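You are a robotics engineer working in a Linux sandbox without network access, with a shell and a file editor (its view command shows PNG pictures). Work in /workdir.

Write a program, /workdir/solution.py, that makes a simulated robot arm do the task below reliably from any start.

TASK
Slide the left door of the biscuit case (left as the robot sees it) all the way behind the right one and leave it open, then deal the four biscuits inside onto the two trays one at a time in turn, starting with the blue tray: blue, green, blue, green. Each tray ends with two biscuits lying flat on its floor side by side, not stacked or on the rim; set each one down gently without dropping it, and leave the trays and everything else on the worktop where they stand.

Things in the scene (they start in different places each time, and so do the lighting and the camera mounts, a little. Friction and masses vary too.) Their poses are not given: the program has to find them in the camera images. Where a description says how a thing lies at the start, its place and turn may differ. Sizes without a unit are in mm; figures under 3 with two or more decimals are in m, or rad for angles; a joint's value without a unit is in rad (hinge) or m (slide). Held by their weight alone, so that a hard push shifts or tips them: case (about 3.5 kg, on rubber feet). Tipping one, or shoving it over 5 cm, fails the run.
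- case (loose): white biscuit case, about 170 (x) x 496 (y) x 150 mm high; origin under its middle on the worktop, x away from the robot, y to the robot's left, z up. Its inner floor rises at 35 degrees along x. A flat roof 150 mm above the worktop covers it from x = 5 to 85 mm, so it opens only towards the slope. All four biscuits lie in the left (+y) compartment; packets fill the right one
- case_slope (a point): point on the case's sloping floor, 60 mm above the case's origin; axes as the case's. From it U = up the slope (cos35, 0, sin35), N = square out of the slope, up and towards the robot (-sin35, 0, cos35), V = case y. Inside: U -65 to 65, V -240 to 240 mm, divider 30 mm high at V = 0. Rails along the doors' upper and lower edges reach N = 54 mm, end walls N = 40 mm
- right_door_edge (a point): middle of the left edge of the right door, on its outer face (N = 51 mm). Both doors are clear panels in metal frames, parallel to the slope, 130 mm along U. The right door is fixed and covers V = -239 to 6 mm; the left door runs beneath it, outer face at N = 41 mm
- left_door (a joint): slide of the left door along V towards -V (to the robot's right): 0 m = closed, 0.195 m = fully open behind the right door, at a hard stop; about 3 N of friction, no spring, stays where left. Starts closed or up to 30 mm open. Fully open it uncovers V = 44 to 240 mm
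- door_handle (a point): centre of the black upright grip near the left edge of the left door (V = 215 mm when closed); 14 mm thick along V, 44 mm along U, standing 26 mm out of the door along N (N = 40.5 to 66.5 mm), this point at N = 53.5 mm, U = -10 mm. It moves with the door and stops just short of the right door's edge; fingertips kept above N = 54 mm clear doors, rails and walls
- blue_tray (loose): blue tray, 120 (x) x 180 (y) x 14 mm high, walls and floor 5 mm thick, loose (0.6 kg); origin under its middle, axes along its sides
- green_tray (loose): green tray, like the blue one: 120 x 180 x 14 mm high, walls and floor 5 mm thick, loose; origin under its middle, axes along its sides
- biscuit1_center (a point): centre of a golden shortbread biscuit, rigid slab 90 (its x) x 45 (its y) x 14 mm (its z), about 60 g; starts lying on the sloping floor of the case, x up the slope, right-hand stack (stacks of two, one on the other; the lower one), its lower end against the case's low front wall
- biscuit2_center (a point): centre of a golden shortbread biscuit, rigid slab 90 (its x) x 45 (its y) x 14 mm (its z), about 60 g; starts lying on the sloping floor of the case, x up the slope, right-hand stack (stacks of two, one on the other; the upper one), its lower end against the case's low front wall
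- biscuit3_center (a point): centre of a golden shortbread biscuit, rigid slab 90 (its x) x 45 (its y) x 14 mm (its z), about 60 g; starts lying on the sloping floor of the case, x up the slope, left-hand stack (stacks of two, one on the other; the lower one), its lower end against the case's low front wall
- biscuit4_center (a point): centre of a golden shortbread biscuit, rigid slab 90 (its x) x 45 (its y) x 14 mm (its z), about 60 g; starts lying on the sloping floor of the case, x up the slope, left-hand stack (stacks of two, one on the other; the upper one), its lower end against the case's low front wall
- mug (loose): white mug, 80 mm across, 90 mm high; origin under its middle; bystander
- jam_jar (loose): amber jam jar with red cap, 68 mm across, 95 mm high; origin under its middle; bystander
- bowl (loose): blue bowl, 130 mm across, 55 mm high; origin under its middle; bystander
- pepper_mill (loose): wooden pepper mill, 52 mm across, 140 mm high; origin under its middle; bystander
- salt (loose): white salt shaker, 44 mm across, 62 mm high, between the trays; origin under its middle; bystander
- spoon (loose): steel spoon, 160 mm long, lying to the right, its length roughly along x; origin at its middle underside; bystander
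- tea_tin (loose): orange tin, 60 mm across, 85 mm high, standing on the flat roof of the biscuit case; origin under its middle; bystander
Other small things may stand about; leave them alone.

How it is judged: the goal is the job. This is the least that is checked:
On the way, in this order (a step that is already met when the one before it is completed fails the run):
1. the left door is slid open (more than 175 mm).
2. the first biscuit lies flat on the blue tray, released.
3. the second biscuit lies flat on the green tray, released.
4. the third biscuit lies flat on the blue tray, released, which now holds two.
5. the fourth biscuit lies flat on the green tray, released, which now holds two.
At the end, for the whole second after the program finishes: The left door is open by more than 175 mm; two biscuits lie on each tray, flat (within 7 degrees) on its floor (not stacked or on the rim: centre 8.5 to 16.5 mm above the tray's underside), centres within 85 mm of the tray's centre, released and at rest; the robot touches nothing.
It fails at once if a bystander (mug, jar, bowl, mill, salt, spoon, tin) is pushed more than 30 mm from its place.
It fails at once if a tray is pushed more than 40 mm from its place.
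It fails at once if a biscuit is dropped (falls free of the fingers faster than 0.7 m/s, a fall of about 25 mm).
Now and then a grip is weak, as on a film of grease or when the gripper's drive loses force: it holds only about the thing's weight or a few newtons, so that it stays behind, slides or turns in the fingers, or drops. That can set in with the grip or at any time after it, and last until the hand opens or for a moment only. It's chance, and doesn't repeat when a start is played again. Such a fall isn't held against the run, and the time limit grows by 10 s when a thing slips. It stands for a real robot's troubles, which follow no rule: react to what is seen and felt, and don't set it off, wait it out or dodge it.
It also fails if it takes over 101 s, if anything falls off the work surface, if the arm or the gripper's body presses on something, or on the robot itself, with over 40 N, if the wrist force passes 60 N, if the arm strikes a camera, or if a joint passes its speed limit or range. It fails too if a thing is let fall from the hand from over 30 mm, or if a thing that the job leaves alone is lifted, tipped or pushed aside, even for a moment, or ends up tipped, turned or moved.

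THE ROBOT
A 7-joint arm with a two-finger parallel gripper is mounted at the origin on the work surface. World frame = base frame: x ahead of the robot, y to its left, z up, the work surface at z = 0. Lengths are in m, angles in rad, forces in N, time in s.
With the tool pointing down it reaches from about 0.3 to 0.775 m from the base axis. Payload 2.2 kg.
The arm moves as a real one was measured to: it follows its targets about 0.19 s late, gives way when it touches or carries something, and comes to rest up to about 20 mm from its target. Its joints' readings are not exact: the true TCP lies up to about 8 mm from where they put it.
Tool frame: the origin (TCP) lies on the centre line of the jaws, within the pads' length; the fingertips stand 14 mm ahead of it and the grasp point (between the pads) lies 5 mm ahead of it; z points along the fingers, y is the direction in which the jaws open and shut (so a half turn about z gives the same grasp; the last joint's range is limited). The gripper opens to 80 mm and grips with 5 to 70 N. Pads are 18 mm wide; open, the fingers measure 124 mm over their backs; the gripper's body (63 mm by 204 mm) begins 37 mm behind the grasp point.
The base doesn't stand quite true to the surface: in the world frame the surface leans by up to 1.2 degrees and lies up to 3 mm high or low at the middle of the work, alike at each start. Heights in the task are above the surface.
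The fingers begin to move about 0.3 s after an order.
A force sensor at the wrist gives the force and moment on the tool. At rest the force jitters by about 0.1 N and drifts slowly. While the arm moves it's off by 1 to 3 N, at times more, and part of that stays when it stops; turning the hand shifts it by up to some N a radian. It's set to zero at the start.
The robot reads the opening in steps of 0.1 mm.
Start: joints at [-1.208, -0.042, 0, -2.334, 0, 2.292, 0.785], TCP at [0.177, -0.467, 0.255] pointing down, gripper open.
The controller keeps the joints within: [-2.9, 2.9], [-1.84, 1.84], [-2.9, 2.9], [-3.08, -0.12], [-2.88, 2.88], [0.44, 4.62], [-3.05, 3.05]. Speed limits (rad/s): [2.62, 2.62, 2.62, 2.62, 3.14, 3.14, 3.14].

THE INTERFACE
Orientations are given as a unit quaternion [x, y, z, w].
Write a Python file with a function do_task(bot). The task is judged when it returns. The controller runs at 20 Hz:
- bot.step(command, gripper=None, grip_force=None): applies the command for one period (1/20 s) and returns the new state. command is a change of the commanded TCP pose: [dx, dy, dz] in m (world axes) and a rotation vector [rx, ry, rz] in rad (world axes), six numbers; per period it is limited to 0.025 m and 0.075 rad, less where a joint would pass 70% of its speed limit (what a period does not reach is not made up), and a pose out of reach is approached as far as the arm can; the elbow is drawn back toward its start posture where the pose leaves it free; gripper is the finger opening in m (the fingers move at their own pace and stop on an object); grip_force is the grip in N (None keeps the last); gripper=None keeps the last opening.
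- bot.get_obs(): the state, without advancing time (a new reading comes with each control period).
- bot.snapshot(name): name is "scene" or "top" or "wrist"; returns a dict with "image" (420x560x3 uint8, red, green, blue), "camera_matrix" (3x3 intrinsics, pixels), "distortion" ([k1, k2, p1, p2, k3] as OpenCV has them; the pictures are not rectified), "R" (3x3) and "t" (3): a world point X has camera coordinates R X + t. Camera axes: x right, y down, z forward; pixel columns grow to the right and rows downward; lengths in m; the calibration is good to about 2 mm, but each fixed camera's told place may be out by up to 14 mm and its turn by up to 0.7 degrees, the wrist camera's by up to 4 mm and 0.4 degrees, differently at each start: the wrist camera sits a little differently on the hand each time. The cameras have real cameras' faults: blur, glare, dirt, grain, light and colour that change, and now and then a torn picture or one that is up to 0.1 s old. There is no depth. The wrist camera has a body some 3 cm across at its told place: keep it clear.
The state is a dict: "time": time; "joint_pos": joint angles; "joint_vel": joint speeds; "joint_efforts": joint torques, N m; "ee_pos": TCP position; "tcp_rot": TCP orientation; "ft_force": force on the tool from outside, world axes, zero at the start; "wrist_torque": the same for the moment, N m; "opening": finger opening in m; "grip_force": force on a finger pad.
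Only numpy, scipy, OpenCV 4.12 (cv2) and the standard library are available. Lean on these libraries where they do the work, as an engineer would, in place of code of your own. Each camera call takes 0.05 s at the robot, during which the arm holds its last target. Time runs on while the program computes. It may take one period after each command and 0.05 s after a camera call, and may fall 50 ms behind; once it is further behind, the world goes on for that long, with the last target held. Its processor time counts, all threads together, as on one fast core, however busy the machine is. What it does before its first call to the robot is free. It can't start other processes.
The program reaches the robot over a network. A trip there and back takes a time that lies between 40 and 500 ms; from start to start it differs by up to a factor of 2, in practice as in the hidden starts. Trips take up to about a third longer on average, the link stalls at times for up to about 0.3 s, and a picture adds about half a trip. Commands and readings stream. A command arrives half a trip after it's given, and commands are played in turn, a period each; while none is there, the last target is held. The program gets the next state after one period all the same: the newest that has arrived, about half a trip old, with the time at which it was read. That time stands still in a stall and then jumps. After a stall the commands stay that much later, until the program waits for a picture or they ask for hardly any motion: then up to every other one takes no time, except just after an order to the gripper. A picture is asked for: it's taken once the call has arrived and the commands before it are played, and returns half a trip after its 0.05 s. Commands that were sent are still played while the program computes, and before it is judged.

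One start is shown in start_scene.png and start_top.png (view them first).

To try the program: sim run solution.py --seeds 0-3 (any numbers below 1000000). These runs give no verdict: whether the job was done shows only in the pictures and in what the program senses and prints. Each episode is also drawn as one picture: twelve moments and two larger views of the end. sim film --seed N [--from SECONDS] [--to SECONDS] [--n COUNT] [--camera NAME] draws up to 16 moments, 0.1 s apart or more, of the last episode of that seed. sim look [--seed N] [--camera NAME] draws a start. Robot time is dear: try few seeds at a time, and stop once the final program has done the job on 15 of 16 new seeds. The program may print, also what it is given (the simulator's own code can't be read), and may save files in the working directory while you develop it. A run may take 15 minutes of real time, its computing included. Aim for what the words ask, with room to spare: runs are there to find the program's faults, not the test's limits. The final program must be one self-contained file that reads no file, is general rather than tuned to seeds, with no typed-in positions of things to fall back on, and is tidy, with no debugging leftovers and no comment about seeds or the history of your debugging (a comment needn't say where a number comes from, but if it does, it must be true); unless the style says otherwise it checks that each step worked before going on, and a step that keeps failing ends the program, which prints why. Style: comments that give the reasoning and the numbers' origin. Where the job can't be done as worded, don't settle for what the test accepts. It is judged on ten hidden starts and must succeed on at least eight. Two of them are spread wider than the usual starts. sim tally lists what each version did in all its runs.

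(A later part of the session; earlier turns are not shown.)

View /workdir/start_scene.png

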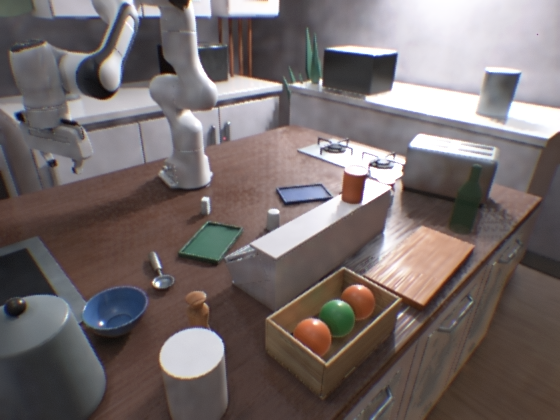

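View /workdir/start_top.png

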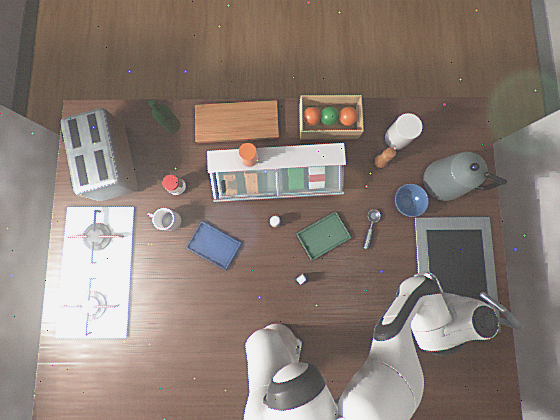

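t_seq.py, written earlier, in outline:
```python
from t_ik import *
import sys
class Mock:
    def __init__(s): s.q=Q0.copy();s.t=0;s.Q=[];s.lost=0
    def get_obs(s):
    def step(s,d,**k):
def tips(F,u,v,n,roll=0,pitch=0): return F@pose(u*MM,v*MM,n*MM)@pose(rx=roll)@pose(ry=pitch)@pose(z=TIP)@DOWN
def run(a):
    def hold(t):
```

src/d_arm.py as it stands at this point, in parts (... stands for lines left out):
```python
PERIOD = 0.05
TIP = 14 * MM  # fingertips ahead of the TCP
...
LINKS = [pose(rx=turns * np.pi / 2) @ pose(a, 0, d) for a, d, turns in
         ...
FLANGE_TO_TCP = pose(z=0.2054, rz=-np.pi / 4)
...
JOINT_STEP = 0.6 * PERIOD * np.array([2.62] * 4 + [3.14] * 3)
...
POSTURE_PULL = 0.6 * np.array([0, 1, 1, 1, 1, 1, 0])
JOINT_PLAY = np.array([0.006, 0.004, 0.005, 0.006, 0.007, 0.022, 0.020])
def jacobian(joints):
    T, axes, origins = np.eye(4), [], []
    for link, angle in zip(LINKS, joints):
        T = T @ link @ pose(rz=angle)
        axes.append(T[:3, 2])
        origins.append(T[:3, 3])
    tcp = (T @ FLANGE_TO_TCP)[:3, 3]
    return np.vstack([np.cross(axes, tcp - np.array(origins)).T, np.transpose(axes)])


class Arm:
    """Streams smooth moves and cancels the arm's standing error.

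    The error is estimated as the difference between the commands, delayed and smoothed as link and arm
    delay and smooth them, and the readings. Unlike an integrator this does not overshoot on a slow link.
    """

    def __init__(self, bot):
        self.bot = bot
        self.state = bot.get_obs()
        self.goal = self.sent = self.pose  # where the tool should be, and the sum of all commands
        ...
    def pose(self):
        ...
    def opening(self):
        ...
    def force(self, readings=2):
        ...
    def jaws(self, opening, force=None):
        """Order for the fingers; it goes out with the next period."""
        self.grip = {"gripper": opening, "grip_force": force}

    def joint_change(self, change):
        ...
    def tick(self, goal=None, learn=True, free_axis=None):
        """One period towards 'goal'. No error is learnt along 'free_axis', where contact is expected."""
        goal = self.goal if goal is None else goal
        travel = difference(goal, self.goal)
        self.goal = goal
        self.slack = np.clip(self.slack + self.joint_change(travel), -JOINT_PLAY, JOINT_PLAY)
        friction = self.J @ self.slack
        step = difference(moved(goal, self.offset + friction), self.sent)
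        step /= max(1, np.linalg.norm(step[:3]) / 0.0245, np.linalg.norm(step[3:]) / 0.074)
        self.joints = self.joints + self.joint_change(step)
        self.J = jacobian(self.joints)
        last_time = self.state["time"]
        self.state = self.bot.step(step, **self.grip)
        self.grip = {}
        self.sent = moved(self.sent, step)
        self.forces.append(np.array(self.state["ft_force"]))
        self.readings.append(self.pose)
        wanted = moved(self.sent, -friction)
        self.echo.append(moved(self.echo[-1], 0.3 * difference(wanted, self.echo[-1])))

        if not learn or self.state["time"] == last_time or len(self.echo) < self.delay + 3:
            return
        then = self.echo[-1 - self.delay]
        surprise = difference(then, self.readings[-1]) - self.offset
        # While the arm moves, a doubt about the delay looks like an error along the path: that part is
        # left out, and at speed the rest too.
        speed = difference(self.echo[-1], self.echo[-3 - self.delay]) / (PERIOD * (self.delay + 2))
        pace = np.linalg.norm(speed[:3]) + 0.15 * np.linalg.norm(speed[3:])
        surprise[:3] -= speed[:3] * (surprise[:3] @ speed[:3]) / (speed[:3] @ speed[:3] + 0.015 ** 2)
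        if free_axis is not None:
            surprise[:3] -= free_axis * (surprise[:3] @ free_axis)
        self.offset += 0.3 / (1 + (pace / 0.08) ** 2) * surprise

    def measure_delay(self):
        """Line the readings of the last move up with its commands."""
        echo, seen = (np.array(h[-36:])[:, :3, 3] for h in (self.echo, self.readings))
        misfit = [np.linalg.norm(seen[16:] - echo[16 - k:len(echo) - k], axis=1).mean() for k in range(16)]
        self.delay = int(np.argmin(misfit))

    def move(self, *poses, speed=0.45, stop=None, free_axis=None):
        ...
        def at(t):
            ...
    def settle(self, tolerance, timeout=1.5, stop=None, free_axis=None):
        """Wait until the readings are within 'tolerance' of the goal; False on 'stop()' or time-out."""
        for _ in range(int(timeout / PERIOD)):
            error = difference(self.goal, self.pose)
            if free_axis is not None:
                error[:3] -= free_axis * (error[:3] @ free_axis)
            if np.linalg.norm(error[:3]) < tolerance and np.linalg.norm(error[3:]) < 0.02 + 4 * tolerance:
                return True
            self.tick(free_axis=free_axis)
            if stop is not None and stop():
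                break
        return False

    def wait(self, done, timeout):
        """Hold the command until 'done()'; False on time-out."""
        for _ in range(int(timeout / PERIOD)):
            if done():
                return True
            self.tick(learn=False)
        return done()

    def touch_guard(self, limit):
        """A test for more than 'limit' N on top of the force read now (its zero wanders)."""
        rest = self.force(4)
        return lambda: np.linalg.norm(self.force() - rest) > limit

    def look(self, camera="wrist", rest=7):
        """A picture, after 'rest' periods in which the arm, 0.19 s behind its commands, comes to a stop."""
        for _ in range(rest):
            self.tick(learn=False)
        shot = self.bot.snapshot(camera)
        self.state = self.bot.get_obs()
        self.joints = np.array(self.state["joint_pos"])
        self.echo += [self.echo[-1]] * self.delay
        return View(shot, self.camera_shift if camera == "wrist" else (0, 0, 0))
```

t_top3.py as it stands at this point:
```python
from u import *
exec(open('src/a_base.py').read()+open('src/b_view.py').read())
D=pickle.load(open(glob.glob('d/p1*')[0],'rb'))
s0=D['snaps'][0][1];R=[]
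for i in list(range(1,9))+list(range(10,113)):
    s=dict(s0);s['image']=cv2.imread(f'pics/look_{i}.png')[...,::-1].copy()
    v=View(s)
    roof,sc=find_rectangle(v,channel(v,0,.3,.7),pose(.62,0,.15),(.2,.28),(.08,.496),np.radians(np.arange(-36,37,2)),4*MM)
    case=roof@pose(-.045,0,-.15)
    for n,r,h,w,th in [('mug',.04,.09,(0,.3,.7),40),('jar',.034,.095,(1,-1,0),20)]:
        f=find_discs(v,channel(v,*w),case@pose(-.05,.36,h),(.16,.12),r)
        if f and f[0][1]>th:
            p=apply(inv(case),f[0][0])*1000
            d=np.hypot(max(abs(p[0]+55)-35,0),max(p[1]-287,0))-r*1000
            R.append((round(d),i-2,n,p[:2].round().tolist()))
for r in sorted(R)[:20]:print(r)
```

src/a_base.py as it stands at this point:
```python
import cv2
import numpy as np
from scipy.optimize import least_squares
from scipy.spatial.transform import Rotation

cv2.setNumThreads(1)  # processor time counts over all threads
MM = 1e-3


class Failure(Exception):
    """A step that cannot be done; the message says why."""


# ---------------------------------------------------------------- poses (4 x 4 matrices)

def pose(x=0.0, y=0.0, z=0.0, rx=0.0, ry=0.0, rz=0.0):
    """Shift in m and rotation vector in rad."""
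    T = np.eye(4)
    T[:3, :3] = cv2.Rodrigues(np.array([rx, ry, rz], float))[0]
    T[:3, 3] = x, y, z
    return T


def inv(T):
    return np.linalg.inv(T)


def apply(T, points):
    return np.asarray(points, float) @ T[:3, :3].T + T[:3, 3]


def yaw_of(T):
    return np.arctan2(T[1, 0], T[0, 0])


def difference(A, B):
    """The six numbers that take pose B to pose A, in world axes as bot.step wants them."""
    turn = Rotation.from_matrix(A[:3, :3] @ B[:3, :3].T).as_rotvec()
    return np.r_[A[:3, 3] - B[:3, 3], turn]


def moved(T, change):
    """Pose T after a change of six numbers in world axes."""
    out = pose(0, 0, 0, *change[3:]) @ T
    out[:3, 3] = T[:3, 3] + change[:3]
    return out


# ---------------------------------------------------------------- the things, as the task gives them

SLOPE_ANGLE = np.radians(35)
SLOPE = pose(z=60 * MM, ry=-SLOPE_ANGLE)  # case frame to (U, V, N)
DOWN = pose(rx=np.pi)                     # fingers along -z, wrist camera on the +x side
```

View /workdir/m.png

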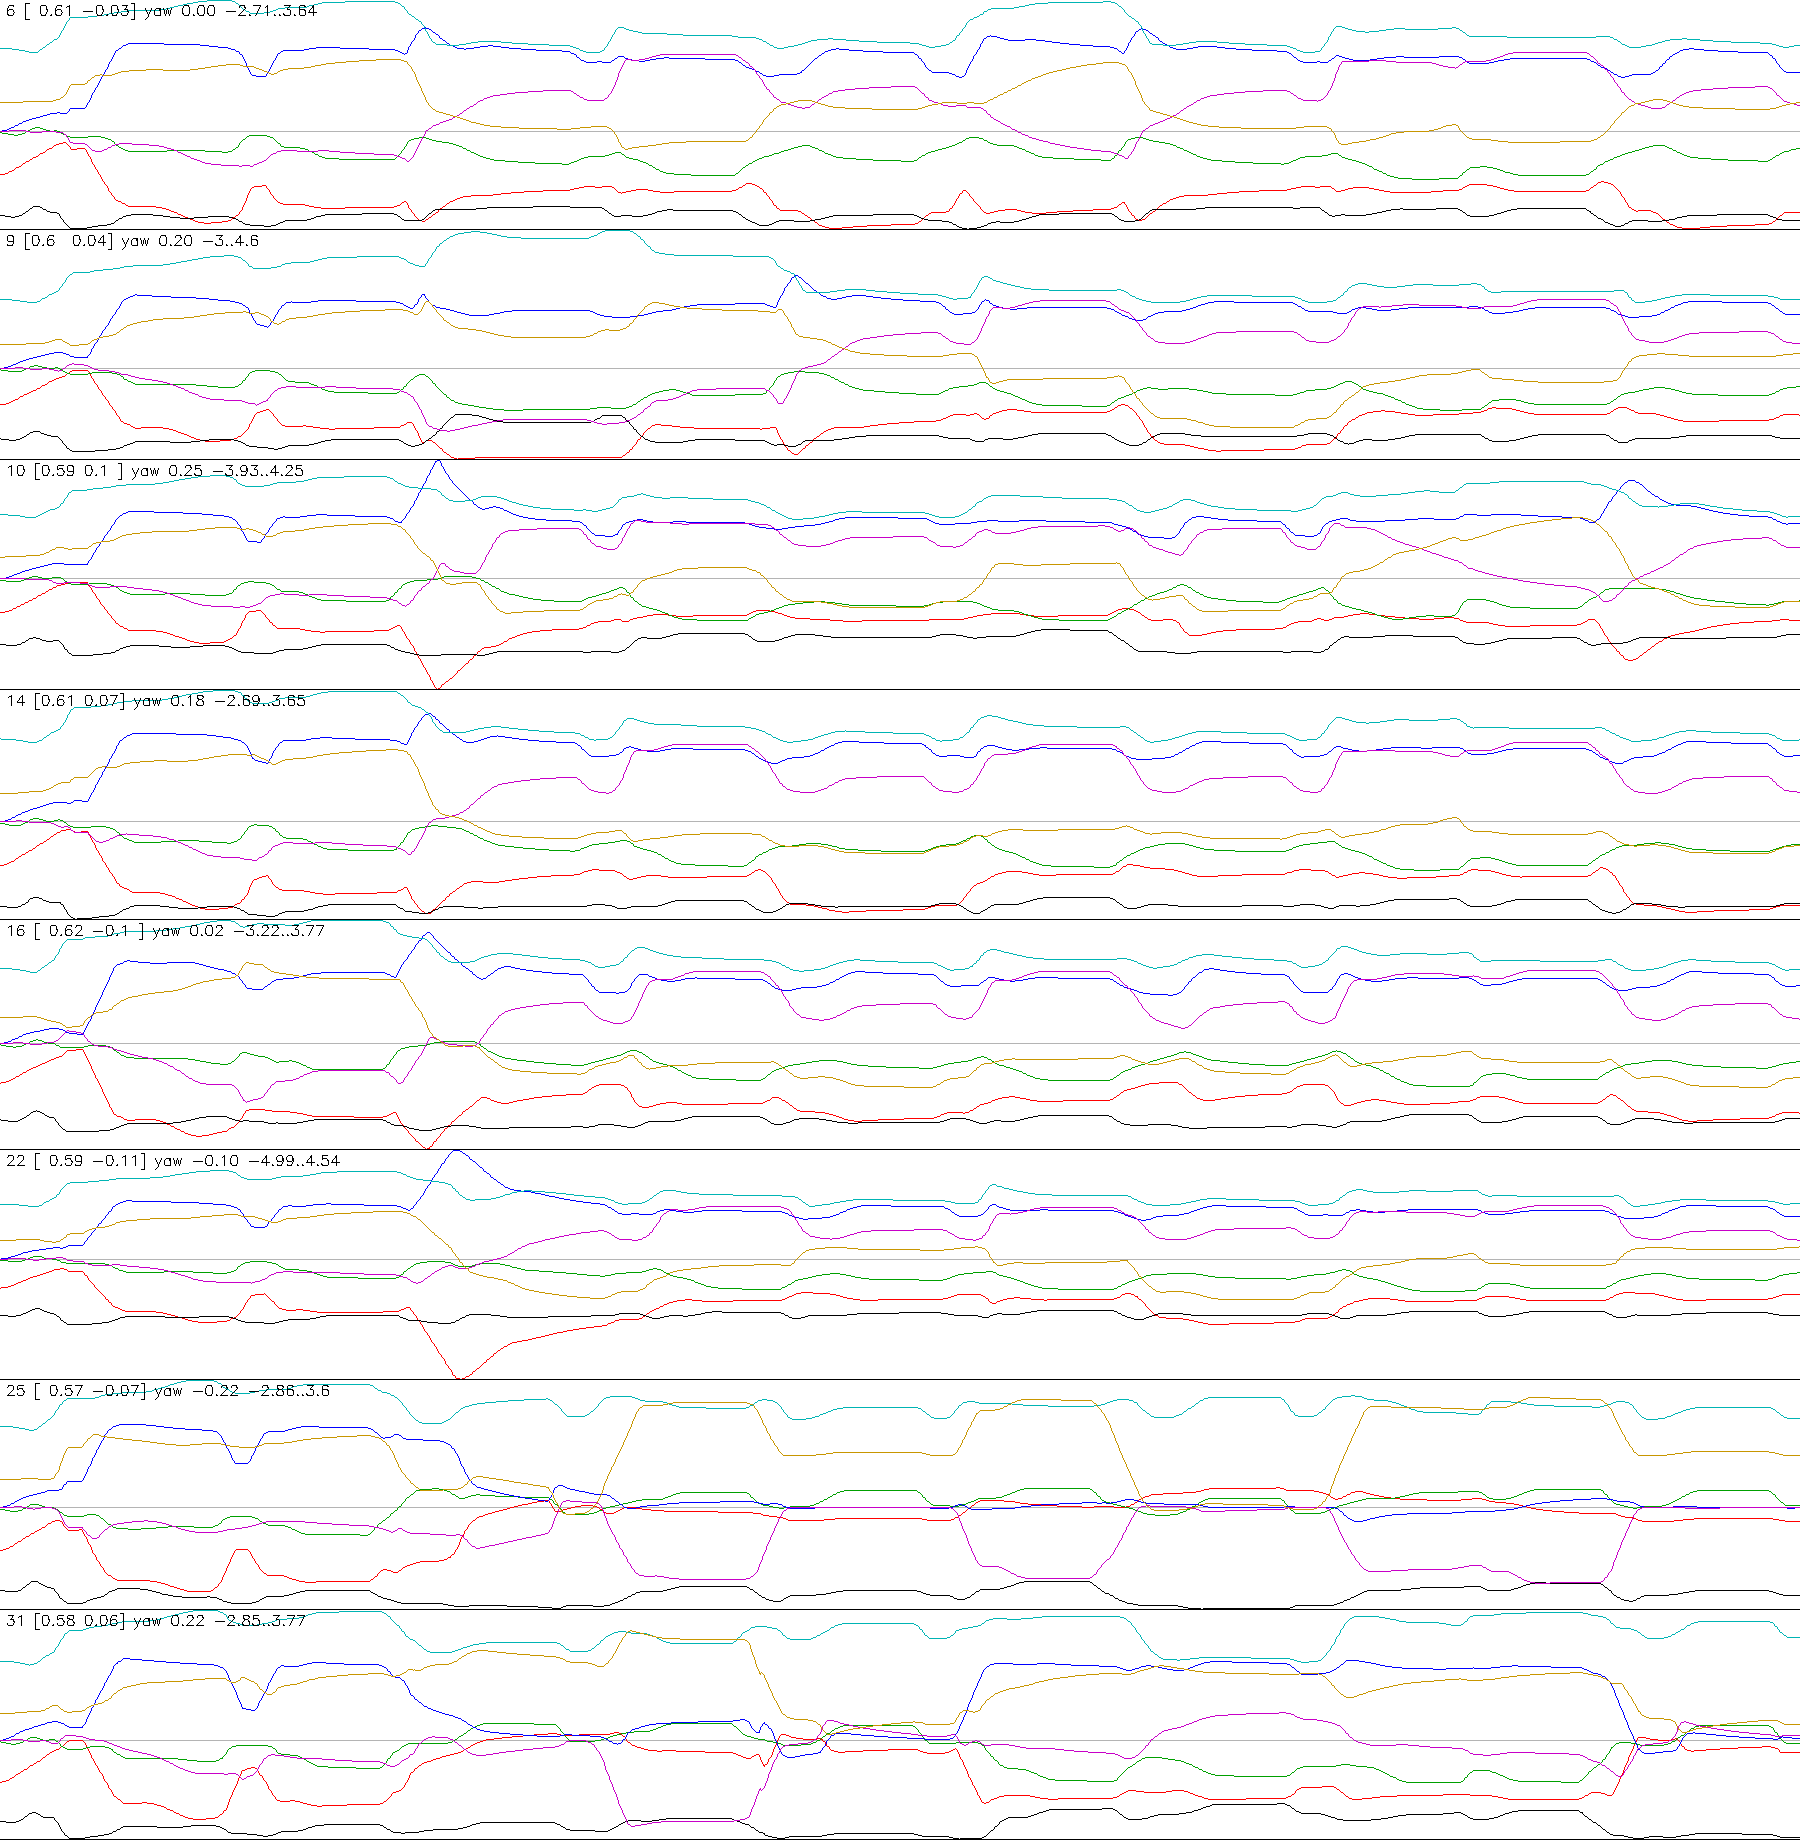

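```bash
cd /workdir; cat > t_seq3.py <<'E'
from t_seq import *
def overview(S,u,v,dist,tilt):
    aim=apply(S,[u*MM,v*MM,.04]);az=np.arctan2(aim[1],aim[0])
    for _ in range(3):
        R=pose(rz=az)@pose(ry=-tilt); V=R[:3,:3].T@S[:3,1]; R=R@pose(rz=np.arctan2(-V[0],V[1]))@DOWN
        R[:3,3]=aim-R[:3,:3]@np.array([.076-dist*.352,-.021,-.0786+dist*.936]); az=np.arctan2(R[1,3],R[0,3])
    return R
def run(a):
    seed,var=a
    r=np.random.default_rng(seed);cy=r.uniform(-.33,.3)
    S=pose(r.uniform(.555,.70),r.uniform(-.14,.16),.012,rz=cy)@SLOPE
    trs=[]
    for sg in r.permutation([1,-1]):
        x,y=r.uniform(.31,.49),sg*r.uniform(.14,.32)
        while np.hypot(x,y)<.41: x+=.02
        w=r.uniform(-np.pi/2,np.pi/2)+cy;az=np.arctan2(y,x)
        if .785+az-w>2.6:w+=np.pi
        trs.append(pose(x,y,.008,rz=w))
    b=Mock();arm=Arm(b);ot=arm.tick;arm.tick=lambda g=None,**k:ot(g,learn=False)
    def hold(t):
        arm.wait(lambda:0,t);arm.joints=b.q.copy()
    def inplane(G,tilt):
        az=np.arctan2(G[1,3],G[0,3]);R=pose(*G[:3,3],rz=az)@pose(ry=-tilt);V=R[:3,:3].T@S[:3,1];return R@pose(rz=np.arctan2(-V[0],V[1]))@DOWN
    def enter(*ps):
        G=ps[-1];az=np.arctan2(G[1,3],G[0,3])
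        if var['via'] and az-cy>var['th']: arm.move(inplane(ps[0],var['via']),*ps)
        else: arm.move(*ps)
    V=overview(S,-10,150,var['d'],var['t']);marks=[]
    arm.move(V)
    hold(.4);marks.append(len(b.Q))
    enter(tips(S,-10,246,85),tips(S,-10,246,53));hold(.7);arm.move(tips(S,-10,30,53),speed=.15);hold(.5);arm.move(tips(S,-10,55,70),tips(S,-10,70,110));hold(.4);marks.append(len(b.Q))
    for k,(v,n,roll) in enumerate([(185,17,0),(105,18,-.1),(185,3,0),(143,3,0)]):
        G=tips(S,-22,v,90)
        enter(G) if k else arm.move(G)
        hold(.4)
        if k==3:
            arm.move(tips(S,-25,62,12,-.35,-.05),speed=.1);hold(.8);arm.move(tips(S,-25,105,12,-.35,-.05),speed=.06);arm.move(G);hold(.4)
        arm.move(tips(S,-22,v,n,roll,var['p']),speed=.1);hold(2.2)
        arm.move(tips(S,-18,v,110),tips(trs[k%2],10,-21,var['z']));hold(.4);arm.move(tips(trs[k%2],0,35,8),speed=.15);hold(2.5);arm.move(tips(trs[k%2],10,-21,var['z']));hold(.4)
    Q=np.array(b.Q)
    if 'q' in var: return Q,S
    return np.r_[np.minimum(Q-LO,HI-Q).min(0),b.t,b.lost*1000,abs(Q[:,2]).max(),Q[:,1].min()]
if __name__=='__main__':
    from multiprocessing import Pool
    np.set_printoptions(precision=2)
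    B=dict(d=.24,t=.55,via=0,th=.2,z=135,p=-.05)
    for ch in [{},dict(t=.35),dict(via=.8),dict(via=.95,th=.3),dict(p=0),dict(z=110)]:
        var={**B,**ch}
        R=np.array(Pool(4).map(run,[(i,var) for i in range(80)]))
        print(ch,'min margin',R[:,:7].min(0),'n<0',(R[:,:7]<0).sum(0),'t',R[:,7].mean().round(1),R[:,7].max().round(1),'lost',R[:,8].mean().round(),R[:,8].max().round(),'flipped',(R[:,9]>1.6).sum(),'q2',R[:,10].min())
    R=Pool(4).map(run,[(i,{**B,'q':1}) for i in range(80)]);ser=[]
    for i,(Q,S) in enumerate(R):
        mg=np.minimum(Q-LO,HI-Q).min(0)
        if mg.min()<0 or abs(Q[:,2]).max()>1.6: ser.append((f'{i} {S[:2,3].round(2)} yaw {yaw_of(S):.2f}',Q.T))
    plot(ser[:9],'m.png',H=210)
E
OMP_NUM_THREADS=1 python3 t_seq3.py
```

View /workdir/m.png

```text
{} min margin [-2.19  0.29 -1.67  0.04 -0.29  0.11 -0.17] n<0 [2 0 3 0 1 0 4] t 63.4 67.3 lost 28.0 446.0 flipped 18 q2 -1.5505937216649177
{'t': 0.35} min margin [ 0.11  0.64  0.38  0.15 -0.63  0.15 -0.49] n<0 [0 0 0 0 2 0 5] t 63.5 67.3 lost 21.0 286.0 flipped 10 q2 -1.195411805894964
{'via': 0.8} min margin [-0.56  0.42 -0.51  0.04 -0.43  0.   -0.75] n<0 [ 2  0  1  0 11  0  7] t 64.5 69.2 lost 24.0 219.0 flipped 18 q2 -1.418065331524774
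{'via': 0.95, 'th': 0.3} min margin [-1.86 -0.81 -1.61  0.04 -2.35  0.08 -3.33] n<0 [ 2  1  1  0 31  0  9] t 64.5 69.7 lost 29.0 446.0 flipped 17 q2 -1.5505937216649177
{'p': 0} min margin [-2.19  0.01 -1.67  0.04 -0.29 -0.42 -1.21] n<0 [4 0 3 0 1 2 4] t 63.3 67.3 lost 26.0 415.0 flipped 16 q2 -1.8286107363178608
{'z': 110} min margin [-2.13  0.38 -1.81  0.04  0.06  0.31 -0.07] n<0 [4 0 4 0 0 0 2] t 62.3 67.6 lost 22.0 425.0 flipped 14 q2 -1.4645126227829908
```

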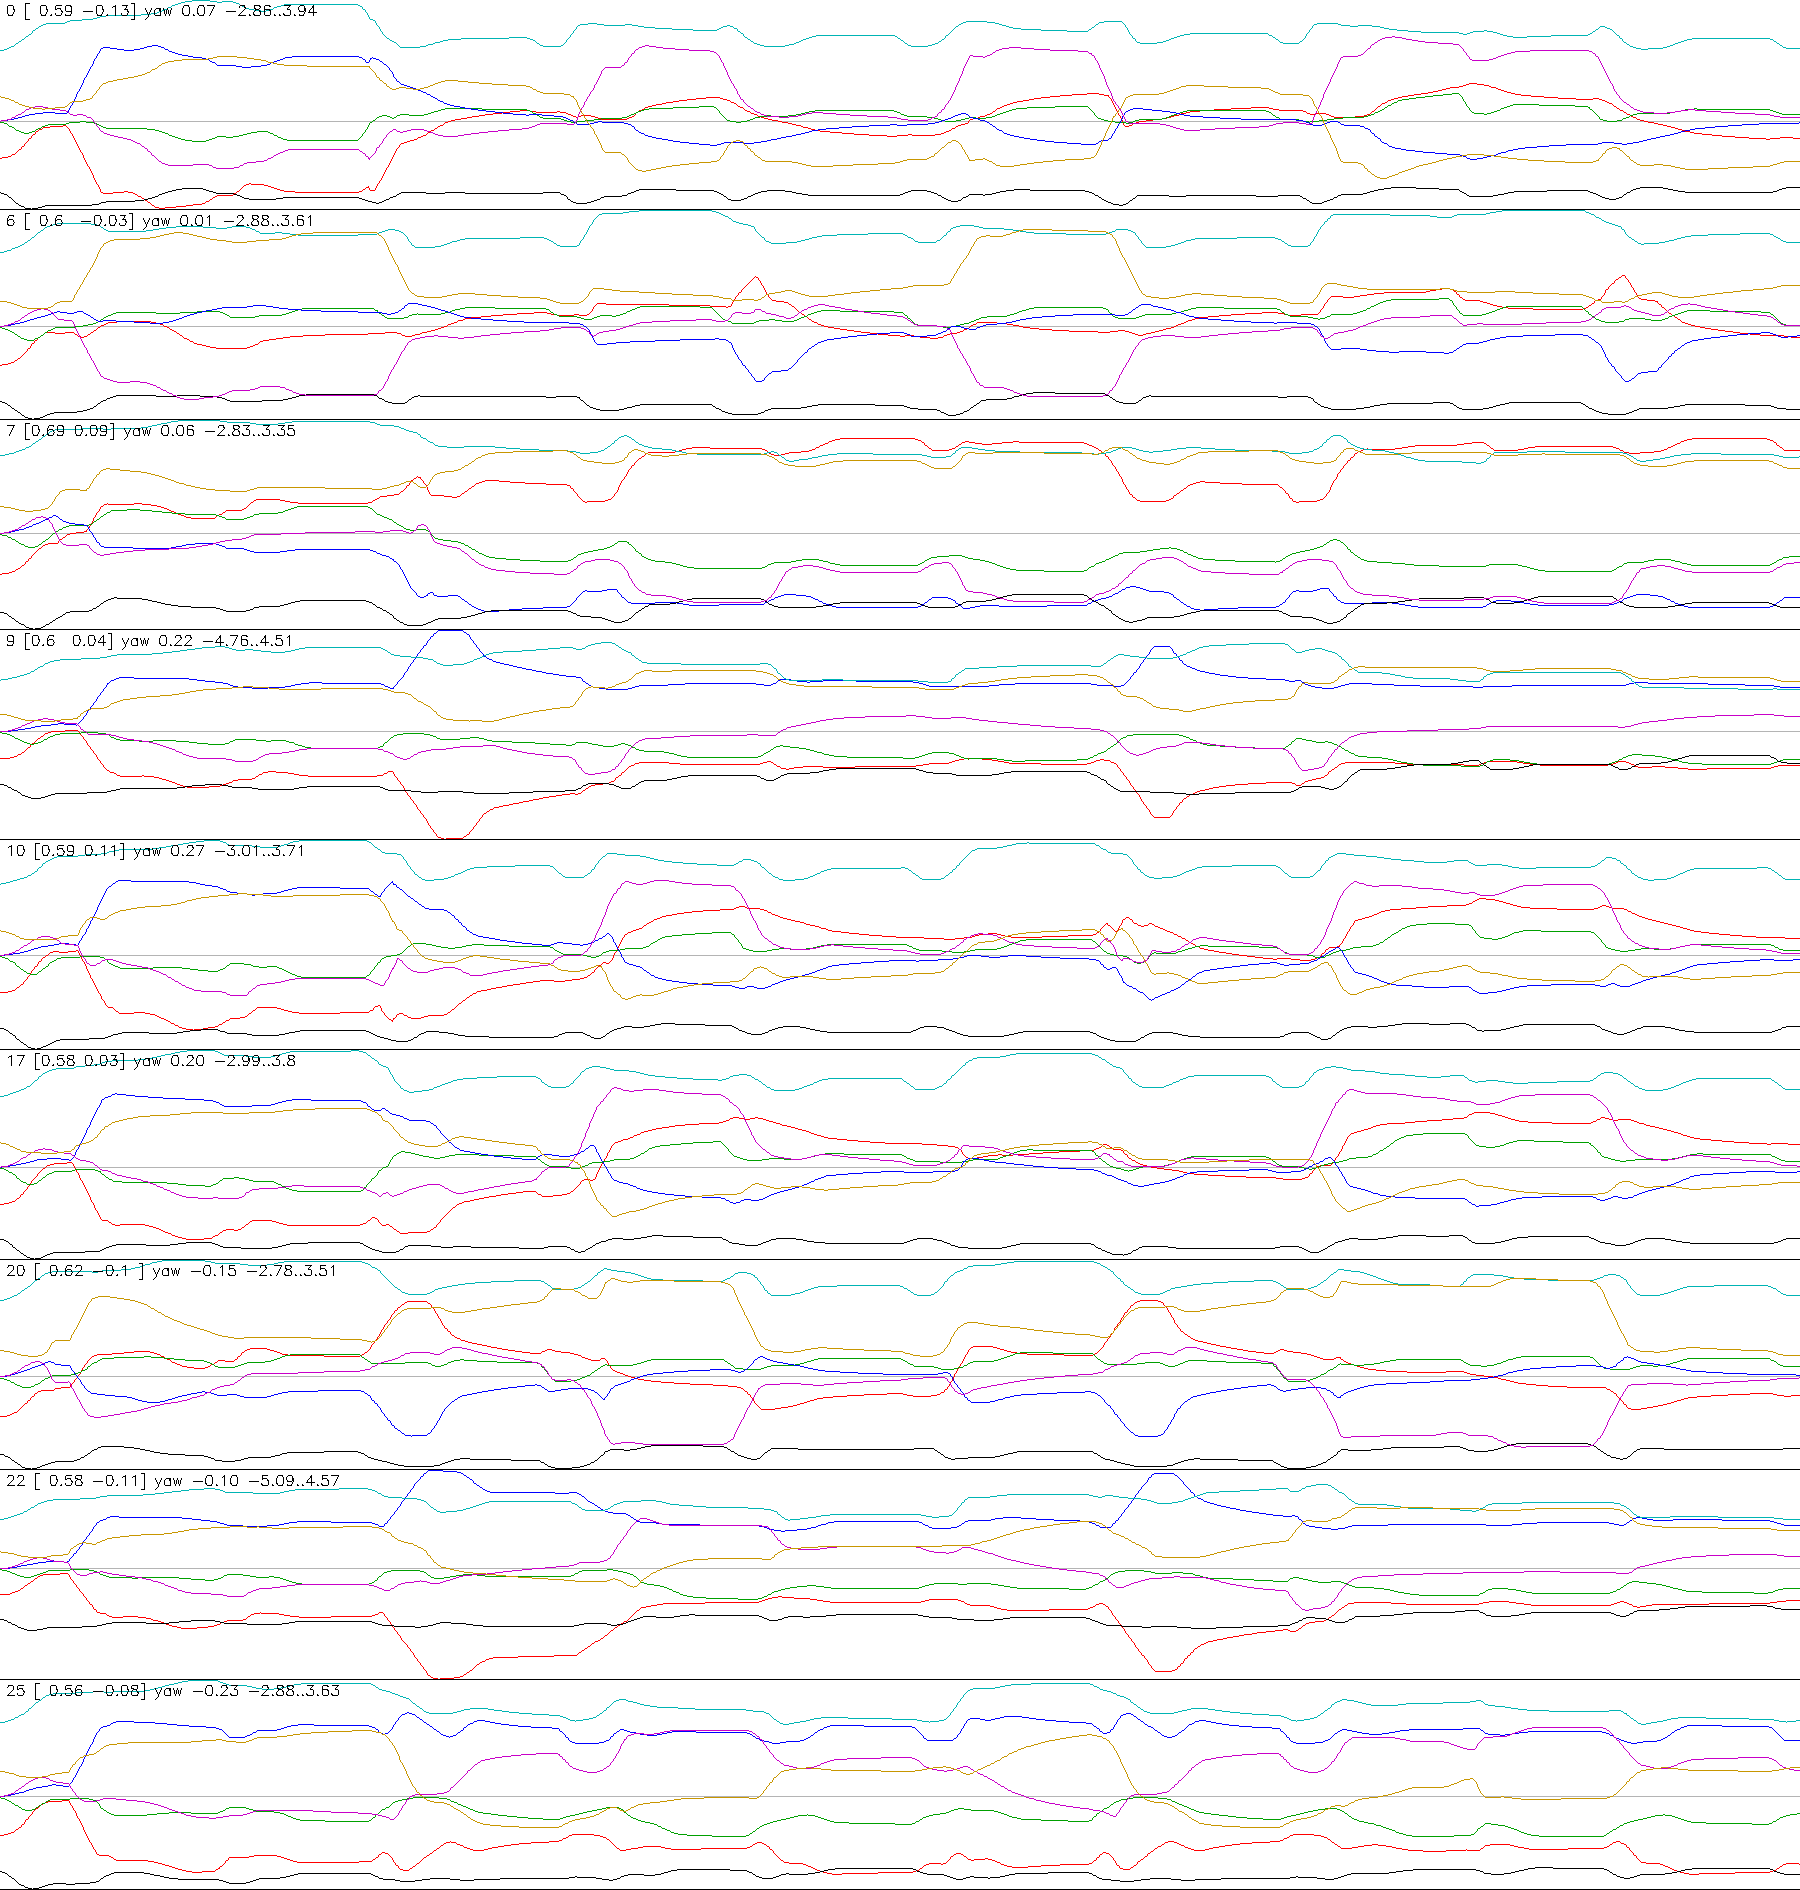

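```bash
cd /workdir; cat > src/d_arm.py <<'E'


# ---------------------------------------------------------------- the arm

PERIOD = 0.05
TIP = 14 * MM  # fingertips ahead of the TCP
# The Franka arm's published link table (a, d, quarter turns of alpha); it reproduces the reported TCP.
LINKS = [pose(rx=turns * np.pi / 2) @ pose(a, 0, d) for a, d, turns in
         [(0, .333, 0), (0, 0, -1), (0, .316, 1), (.0825, 0, 1), (-.0825, .384, -1), (0, 0, 1), (.088, 0, 1)]]
FLANGE_TO_TCP = pose(z=0.2054, rz=-np.pi / 4)
JOINT_LOW = np.array([-2.9, -1.84, -2.9, -3.08, -2.88, 0.44, -3.05])
JOINT_HIGH = np.array([2.9, 1.84, 2.9, -0.12, 2.88, 4.62, 3.05])
# The controller drops whatever exceeds 70 % of a joint's speed limit, so moves are paced at 55 %.
JOINT_STEP = 0.55 * PERIOD * np.array([2.62] * 4 + [3.14] * 3)
# Fitted to logged moves: the pull towards the start posture (per s), and how far friction holds each
# joint behind its target (rad).
POSTURE_PULL = 0.6 * np.array([0, 1, 1, 1, 1, 1, 0])
JOINT_PLAY = np.array([0.006, 0.004, 0.005, 0.006, 0.007, 0.022, 0.020])


def kinematics(joints):
    """TCP poses and Jacobians for rows of joint angles."""
    turns = np.tile(np.eye(4), (*joints.shape, 1, 1))
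    turns[..., 0, 0] = turns[..., 1, 1] = np.cos(joints)
    turns[..., 1, 0], turns[..., 0, 1] = np.sin(joints), -np.sin(joints)
    frames = [np.eye(4)]
    for k, link in enumerate(LINKS):
        frames.append(frames[-1] @ link @ turns[..., k, :, :])
    T, frames = frames[-1] @ FLANGE_TO_TCP, np.stack(frames[1:], axis=-1)
    axes = frames[..., :3, 2, :]
    sweep = np.cross(axes, T[..., :3, 3:] - frames[..., :3, 3, :], axis=-2)
    return T, np.concatenate([sweep, axes], axis=-2)


def joint_change(J, change, pull):
    """What the controller does: the least joint motion for this change, plus as much of the pull as is free."""
    rest = change[..., None] - J @ pull[..., None]
    Jt = np.swapaxes(J, -1, -2)
    return pull + (Jt @ np.linalg.solve(J @ Jt + 1e-7 * np.eye(6), rest))[..., 0]


class Path:
    """Straight, eased legs through some poses; each starts before the last has ended, rounding the corner."""

    def __init__(self, start, poses, speed):
        self.start, self.legs, self.time = start, [], 0.0
        for a, b in zip((start, *poses), poses):
            change = difference(b, a)
            length, turn = np.linalg.norm(change[:3]), np.linalg.norm(change[3:])
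            # A cubic ease peaks at 1.5 times its mean speed and accelerates by 6 length / time^2.
            # The bounds are 'speed', 1.3 rad/s, 1.5 m/s^2 and 6 rad/s^2.
            time = max(1.5 * length / speed, 1.5 * turn / 1.3, np.sqrt(6 * length / 1.5), np.sqrt(turn), 0.15)
            if self.legs:
                self.time -= 0.35 * min(time, self.legs[-1][2])
            self.legs.append((change, self.time, time))
            self.time += time
        self.longest = max(self.legs, key=lambda leg: leg[2])

    @staticmethod
    def progress(leg, t):
        u = min(max((t - leg[1]) / leg[2], 0), 1)
        return u * u * (3 - 2 * u)

    def at(self, t, bow=None):
        """The pose at time t. 'bow' (six numbers, or rows of them) is added halfway along the longest leg."""
        T = self.start
        for leg in self.legs:
            T = moved(T, leg[0] * self.progress(leg, t))
        u = self.progress(self.longest, t)
        return T if bow is None else moved(T, 4 * u * (1 - u) * bow)


class Arm:
    """Streams smooth moves and cancels the arm's standing error.

    The error is estimated as the difference between the commands, delayed and smoothed as link and arm
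    delay and smooth them, and the readings. Unlike an integrator this does not overshoot on a slow link.
    """

    def __init__(self, bot):
        self.bot = bot
        self.state = bot.get_obs()
        self.goal = self.sent = self.pose  # where the tool should be, and the sum of all commands
        self.echo = [self.sent]            # the commands, smoothed as the arm smooths them
        self.readings = [self.sent]
        self.delay = 5                     # periods from a command to its effect in the readings
        self.offset = np.zeros(6)
        self.posture = np.array(self.state["joint_pos"])
        self.joints = self.posture.copy()  # forecast of the controller's joint targets
        self.J = kinematics(self.joints)[1]
        self.slack = np.zeros(7)
        self.grip = {}
        self.forces = [np.array(self.state["ft_force"])]
        self.camera_shift = np.zeros(3)

    @property
    def pose(self):
        T = np.eye(4)
        T[:3, :3] = Rotation.from_quat(self.state["tcp_rot"]).as_matrix()
        T[:3, 3] = self.state["ee_pos"]
        return T

    @property
    def opening(self):
        return self.state["opening"]

    def force(self, readings=2):
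        return np.mean(self.forces[-readings:], axis=0)

    def jaws(self, opening, force=None):
        """Order for the fingers; it goes out with the next period."""
        self.grip = {"gripper": opening, "grip_force": force}

    def joint_step(self, change):
        return joint_change(self.J, change, PERIOD * POSTURE_PULL * (self.posture - self.joints))

    def tick(self, goal=None, learn=True, free_axis=None):
        """One period towards 'goal'. No error is learnt along 'free_axis', where contact is expected."""
        goal = self.goal if goal is None else goal
        travel = difference(goal, self.goal)
        self.goal = goal
        self.slack = np.clip(self.slack + self.joint_step(travel), -JOINT_PLAY, JOINT_PLAY)
        friction = self.J @ self.slack
        step = difference(moved(goal, self.offset + friction), self.sent)
        step /= max(1, np.linalg.norm(step[:3]) / 0.0245, np.linalg.norm(step[3:]) / 0.074)
        self.joints = self.joints + self.joint_step(step)
        self.J = kinematics(self.joints)[1]
        last_time = self.state["time"]
        self.state = self.bot.step(step, **self.grip)
        self.grip = {}
        self.sent = moved(self.sent, step)
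        self.forces.append(np.array(self.state["ft_force"]))
        self.readings.append(self.pose)
        wanted = moved(self.sent, -friction)
        self.echo.append(moved(self.echo[-1], 0.3 * difference(wanted, self.echo[-1])))

        if not learn or self.state["time"] == last_time or len(self.echo) < self.delay + 3:
            return
        then = self.echo[-1 - self.delay]
        surprise = difference(then, self.readings[-1]) - self.offset
        # While the arm moves, a doubt about the delay looks like an error along the path: that part is
        # left out, and at speed the rest too.
        speed = difference(self.echo[-1], self.echo[-3 - self.delay]) / (PERIOD * (self.delay + 2))
        pace = np.linalg.norm(speed[:3]) + 0.15 * np.linalg.norm(speed[3:])
        surprise[:3] -= speed[:3] * (surprise[:3] @ speed[:3]) / (speed[:3] @ speed[:3] + 0.015 ** 2)
        if free_axis is not None:
            surprise[:3] -= free_axis * (surprise[:3] @ free_axis)
        self.offset += 0.3 / (1 + (pace / 0.08) ** 2) * surprise

    def measure_delay(self):
        """Line the readings of the last move up with its commands."""
        echo, seen = (np.array(h[-36:])[:, :3, 3] for h in (self.echo, self.readings))
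        misfit = [np.linalg.norm(seen[16:] - echo[16 - k:len(echo) - k], axis=1).mean() for k in range(16)]
        self.delay = int(np.argmin(misfit))

    def move(self, *poses, speed=0.45, stop=None, free_axis=None, bow=None):
        """Go through these poses. Returns False if 'stop()' ended the move early."""
        path, t = Path(self.goal, poses, speed), 0.0
        while t < path.time:
            need = np.abs(self.joint_step(difference(path.at(t + PERIOD, bow), self.goal))) / JOINT_STEP
            t += PERIOD / np.clip(need.max(), 1, 6)
            self.tick(path.at(t, bow), free_axis=free_axis)
            if stop is not None and stop():
                return False
        return True

    def swing(self, *poses, then, clearance, stop=None):
        """A long move, bowed so that the joints stay tame on it and on the way on through 'then'.

        Over the trays the upper arm stands upright, and at the case forearm and hand are in line. Near
        these singular postures a straight move can flip the elbow or wind a joint to its limit, so
        bowed variants are rehearsed on the arm's model, and the best that is clear of things is taken.
        """
        path = Path(self.goal, poses, 0.45)
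        middle = path.at(path.longest[1] + path.longest[2] / 2)
        radial = pose(rz=np.arctan2(middle[1, 3], middle[0, 3]))[:3, :3]
        bows = np.array([np.r_[radial @ (out, 0, up), radial @ (roll, pitch, 0)]
                         for out in (0, -0.04, 0.04, 0.08) for up in (0, 0.04)
                         for roll in (0, -0.12, 0.12, -0.25, 0.25) for pitch in (0, -0.25, 0.25)])
        times = np.linspace(0, path.time, 25)[1:]
        onward = Path(poses[-1], then, 0.1)
        # The work at the goal takes some 4 s, in which the pull on the elbow goes on.
        targets = ([(path.at(t, bows), times[0]) for t in times]
                   + [(onward.at(t), 4 / 12) for t in np.linspace(0, onward.time, 12)])
        joints = np.tile(self.joints, (len(bows), 1))
        cost = np.abs(bows) @ (2, 2, 2, 0.5, 0.5, 0.5)
        margin, elbow = np.ones(len(bows)), np.zeros(len(bows))
        for target, time in targets:
            T, J = kinematics(joints)
            step = joint_change(J, difference(target, T), time * POSTURE_PULL * (self.posture - joints))
            joints += step
            cost += 2 * np.maximum(PERIOD * np.abs(step / JOINT_STEP).max(axis=1) - time, 0)  # time lost
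            margin = np.minimum(margin, np.minimum(joints - JOINT_LOW, JOINT_HIGH - joints).min(axis=1))
            elbow = np.maximum(elbow, np.abs(joints[:, 2]))
        cost += 10 * np.maximum(0.3 - margin, 0) + elbow ** 2 + joints[:, 2] ** 2 + 0.1 * joints[:, 4] ** 2

        def room(bow):
            return min(clearance(path.at(t, bow)) for t in times[3:-3:2])

        enough = min(0.025, room(bows[0]) - MM)
        bow = next(bows[k] for k in np.argsort(cost) if room(bows[k]) >= enough)
        return self.move(*poses, stop=stop, bow=bow)

    def settle(self, tolerance, timeout=1.5, stop=None, free_axis=None):
        """Wait until the readings are within 'tolerance' of the goal; False on 'stop()' or time-out."""
        for _ in range(int(timeout / PERIOD)):
            error = difference(self.goal, self.pose)
            if free_axis is not None:
                error[:3] -= free_axis * (error[:3] @ free_axis)
            if np.linalg.norm(error[:3]) < tolerance and np.linalg.norm(error[3:]) < 0.02 + 4 * tolerance:
                return True
            self.tick(free_axis=free_axis)
            if stop is not None and stop():
                break
        return False

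    def wait(self, done, timeout):
        """Hold the command until 'done()'; False on time-out."""
        for _ in range(int(timeout / PERIOD)):
            if done():
                return True
            self.tick(learn=False)
        return done()

    def touch_guard(self, limit):
        """A test for more than 'limit' N on top of the force read now (its zero wanders)."""
        rest = self.force(4)
        return lambda: np.linalg.norm(self.force() - rest) > limit

    def look(self, camera="wrist", rest=7):
        """A picture, after 'rest' periods in which the arm, 0.19 s behind its commands, comes to a stop."""
        for _ in range(rest):
            self.tick(learn=False)
        shot = self.bot.snapshot(camera)
        self.state = self.bot.get_obs()
        self.joints = np.array(self.state["joint_pos"])
        self.echo += [self.echo[-1]] * self.delay
        return View(shot, self.camera_shift if camera == "wrist" else (0, 0, 0))
E
python3 - <<'E'
s=open('src/a_base.py').read()
a=s.index('def difference');b=s.index('# ---------------------------------------------------------------- the things')
s=s[:a]+'''def difference(A, B):
    """The six numbers that take pose B to pose A, in world axes as bot.step wants them (also row by row)."""
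    turn = Rotation.from_matrix(A[..., :3, :3] @ np.swapaxes(B[..., :3, :3], -1, -2)).as_rotvec()
    return np.concatenate([A[..., :3, 3] - B[..., :3, 3], turn], axis=-1)


def moved(T, change):
    """Pose T after a change of six numbers in world axes, or after each row of such changes."""
    out = np.tile(np.eye(4), (*change.shape[:-1], 1, 1))
    out[..., :3, :3] = Rotation.from_rotvec(change[..., 3:]).as_matrix() @ T[:3, :3]
    out[..., :3, 3] = T[:3, 3] + change[..., :3]
    return out


'''+s[b:]
open('src/a_base.py','w').write(s)
s=open('t_seq3.py').read()
s=s.replace("    arm.move(V)\n","    cl=lambda T:1\n    arm.swing(V,then=[tips(S,-10,246,85),tips(S,-10,246,53),tips(S,-10,30,53)],clearance=cl)\n")
s=s.replace("enter(tips(S,-10,246,85),tips(S,-10,246,53))","arm.swing(tips(S,-10,246,85),then=[tips(S,-10,246,53),tips(S,-10,30,53)],clearance=cl) if var['s'] else arm.move(tips(S,-10,246,85));arm.move(tips(S,-10,246,53))")
s=s.replace("enter(G) if k","arm.swing(G,then=[tips(S,-22,v,n,roll,var['p'])],clearance=cl) if k")
s=s.replace("arm.move(tips(S,-18,v,110),tips(trs[k%2],10,-21,var['z']))","arm.swing(tips(S,-18,v,110),tips(trs[k%2],10,-21,var['z']),then=[tips(trs[k%2],0,35,8)],clearance=cl)")
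s=s.replace("p=-.05)","p=-.05,s=0)").replace("[{},dict(t=.35),dict(via=.8),dict(via=.95,th=.3),dict(p=0),dict(z=110)]","[{},dict(t=.35),dict(s=1),dict(z=160,d=.27)]")
open('t_seq3.py','w').write(s)
E
time OMP_NUM_THREADS=1 python3 t_seq3.py
```

View /workdir/m.png

```text
{} min margin [-0.03  0.43  0.39  0.08  0.22  0.02 -0.21] n<0 [1 0 0 0 0 0 1] t 63.1 69.1 lost 7.0 128.0 flipped 12 q2 -1.4092328891471475
{'t': 0.35} min margin [ 0.31  0.67  0.59  0.06  0.28  0.38 -0.08] n<0 [0 0 0 0 0 0 5] t 63.2 67.4 lost 6.0 170.0 flipped 2 q2 -0.7560386348557165
{'s': 1} min margin [1.21 0.67 1.84 0.08 0.47 0.38 0.25] n<0 [0 0 0 0 0 0 0] t 62.9 67.4 lost 2.0 46.0 flipped 0 q2 -0.72721621631947
{'z': 160, 'd': 0.27} min margin [ 0.17  0.62  0.46 -0.21  0.21  0.26  0.04] n<0 [0 0 0 2 0 0 0] t 64.7 69.2 lost 11.0 444.0 flipped 13 q2 -1.0930193903024912

real	2m16.293s
user	8m51.704s
sys	0m1.254s
```

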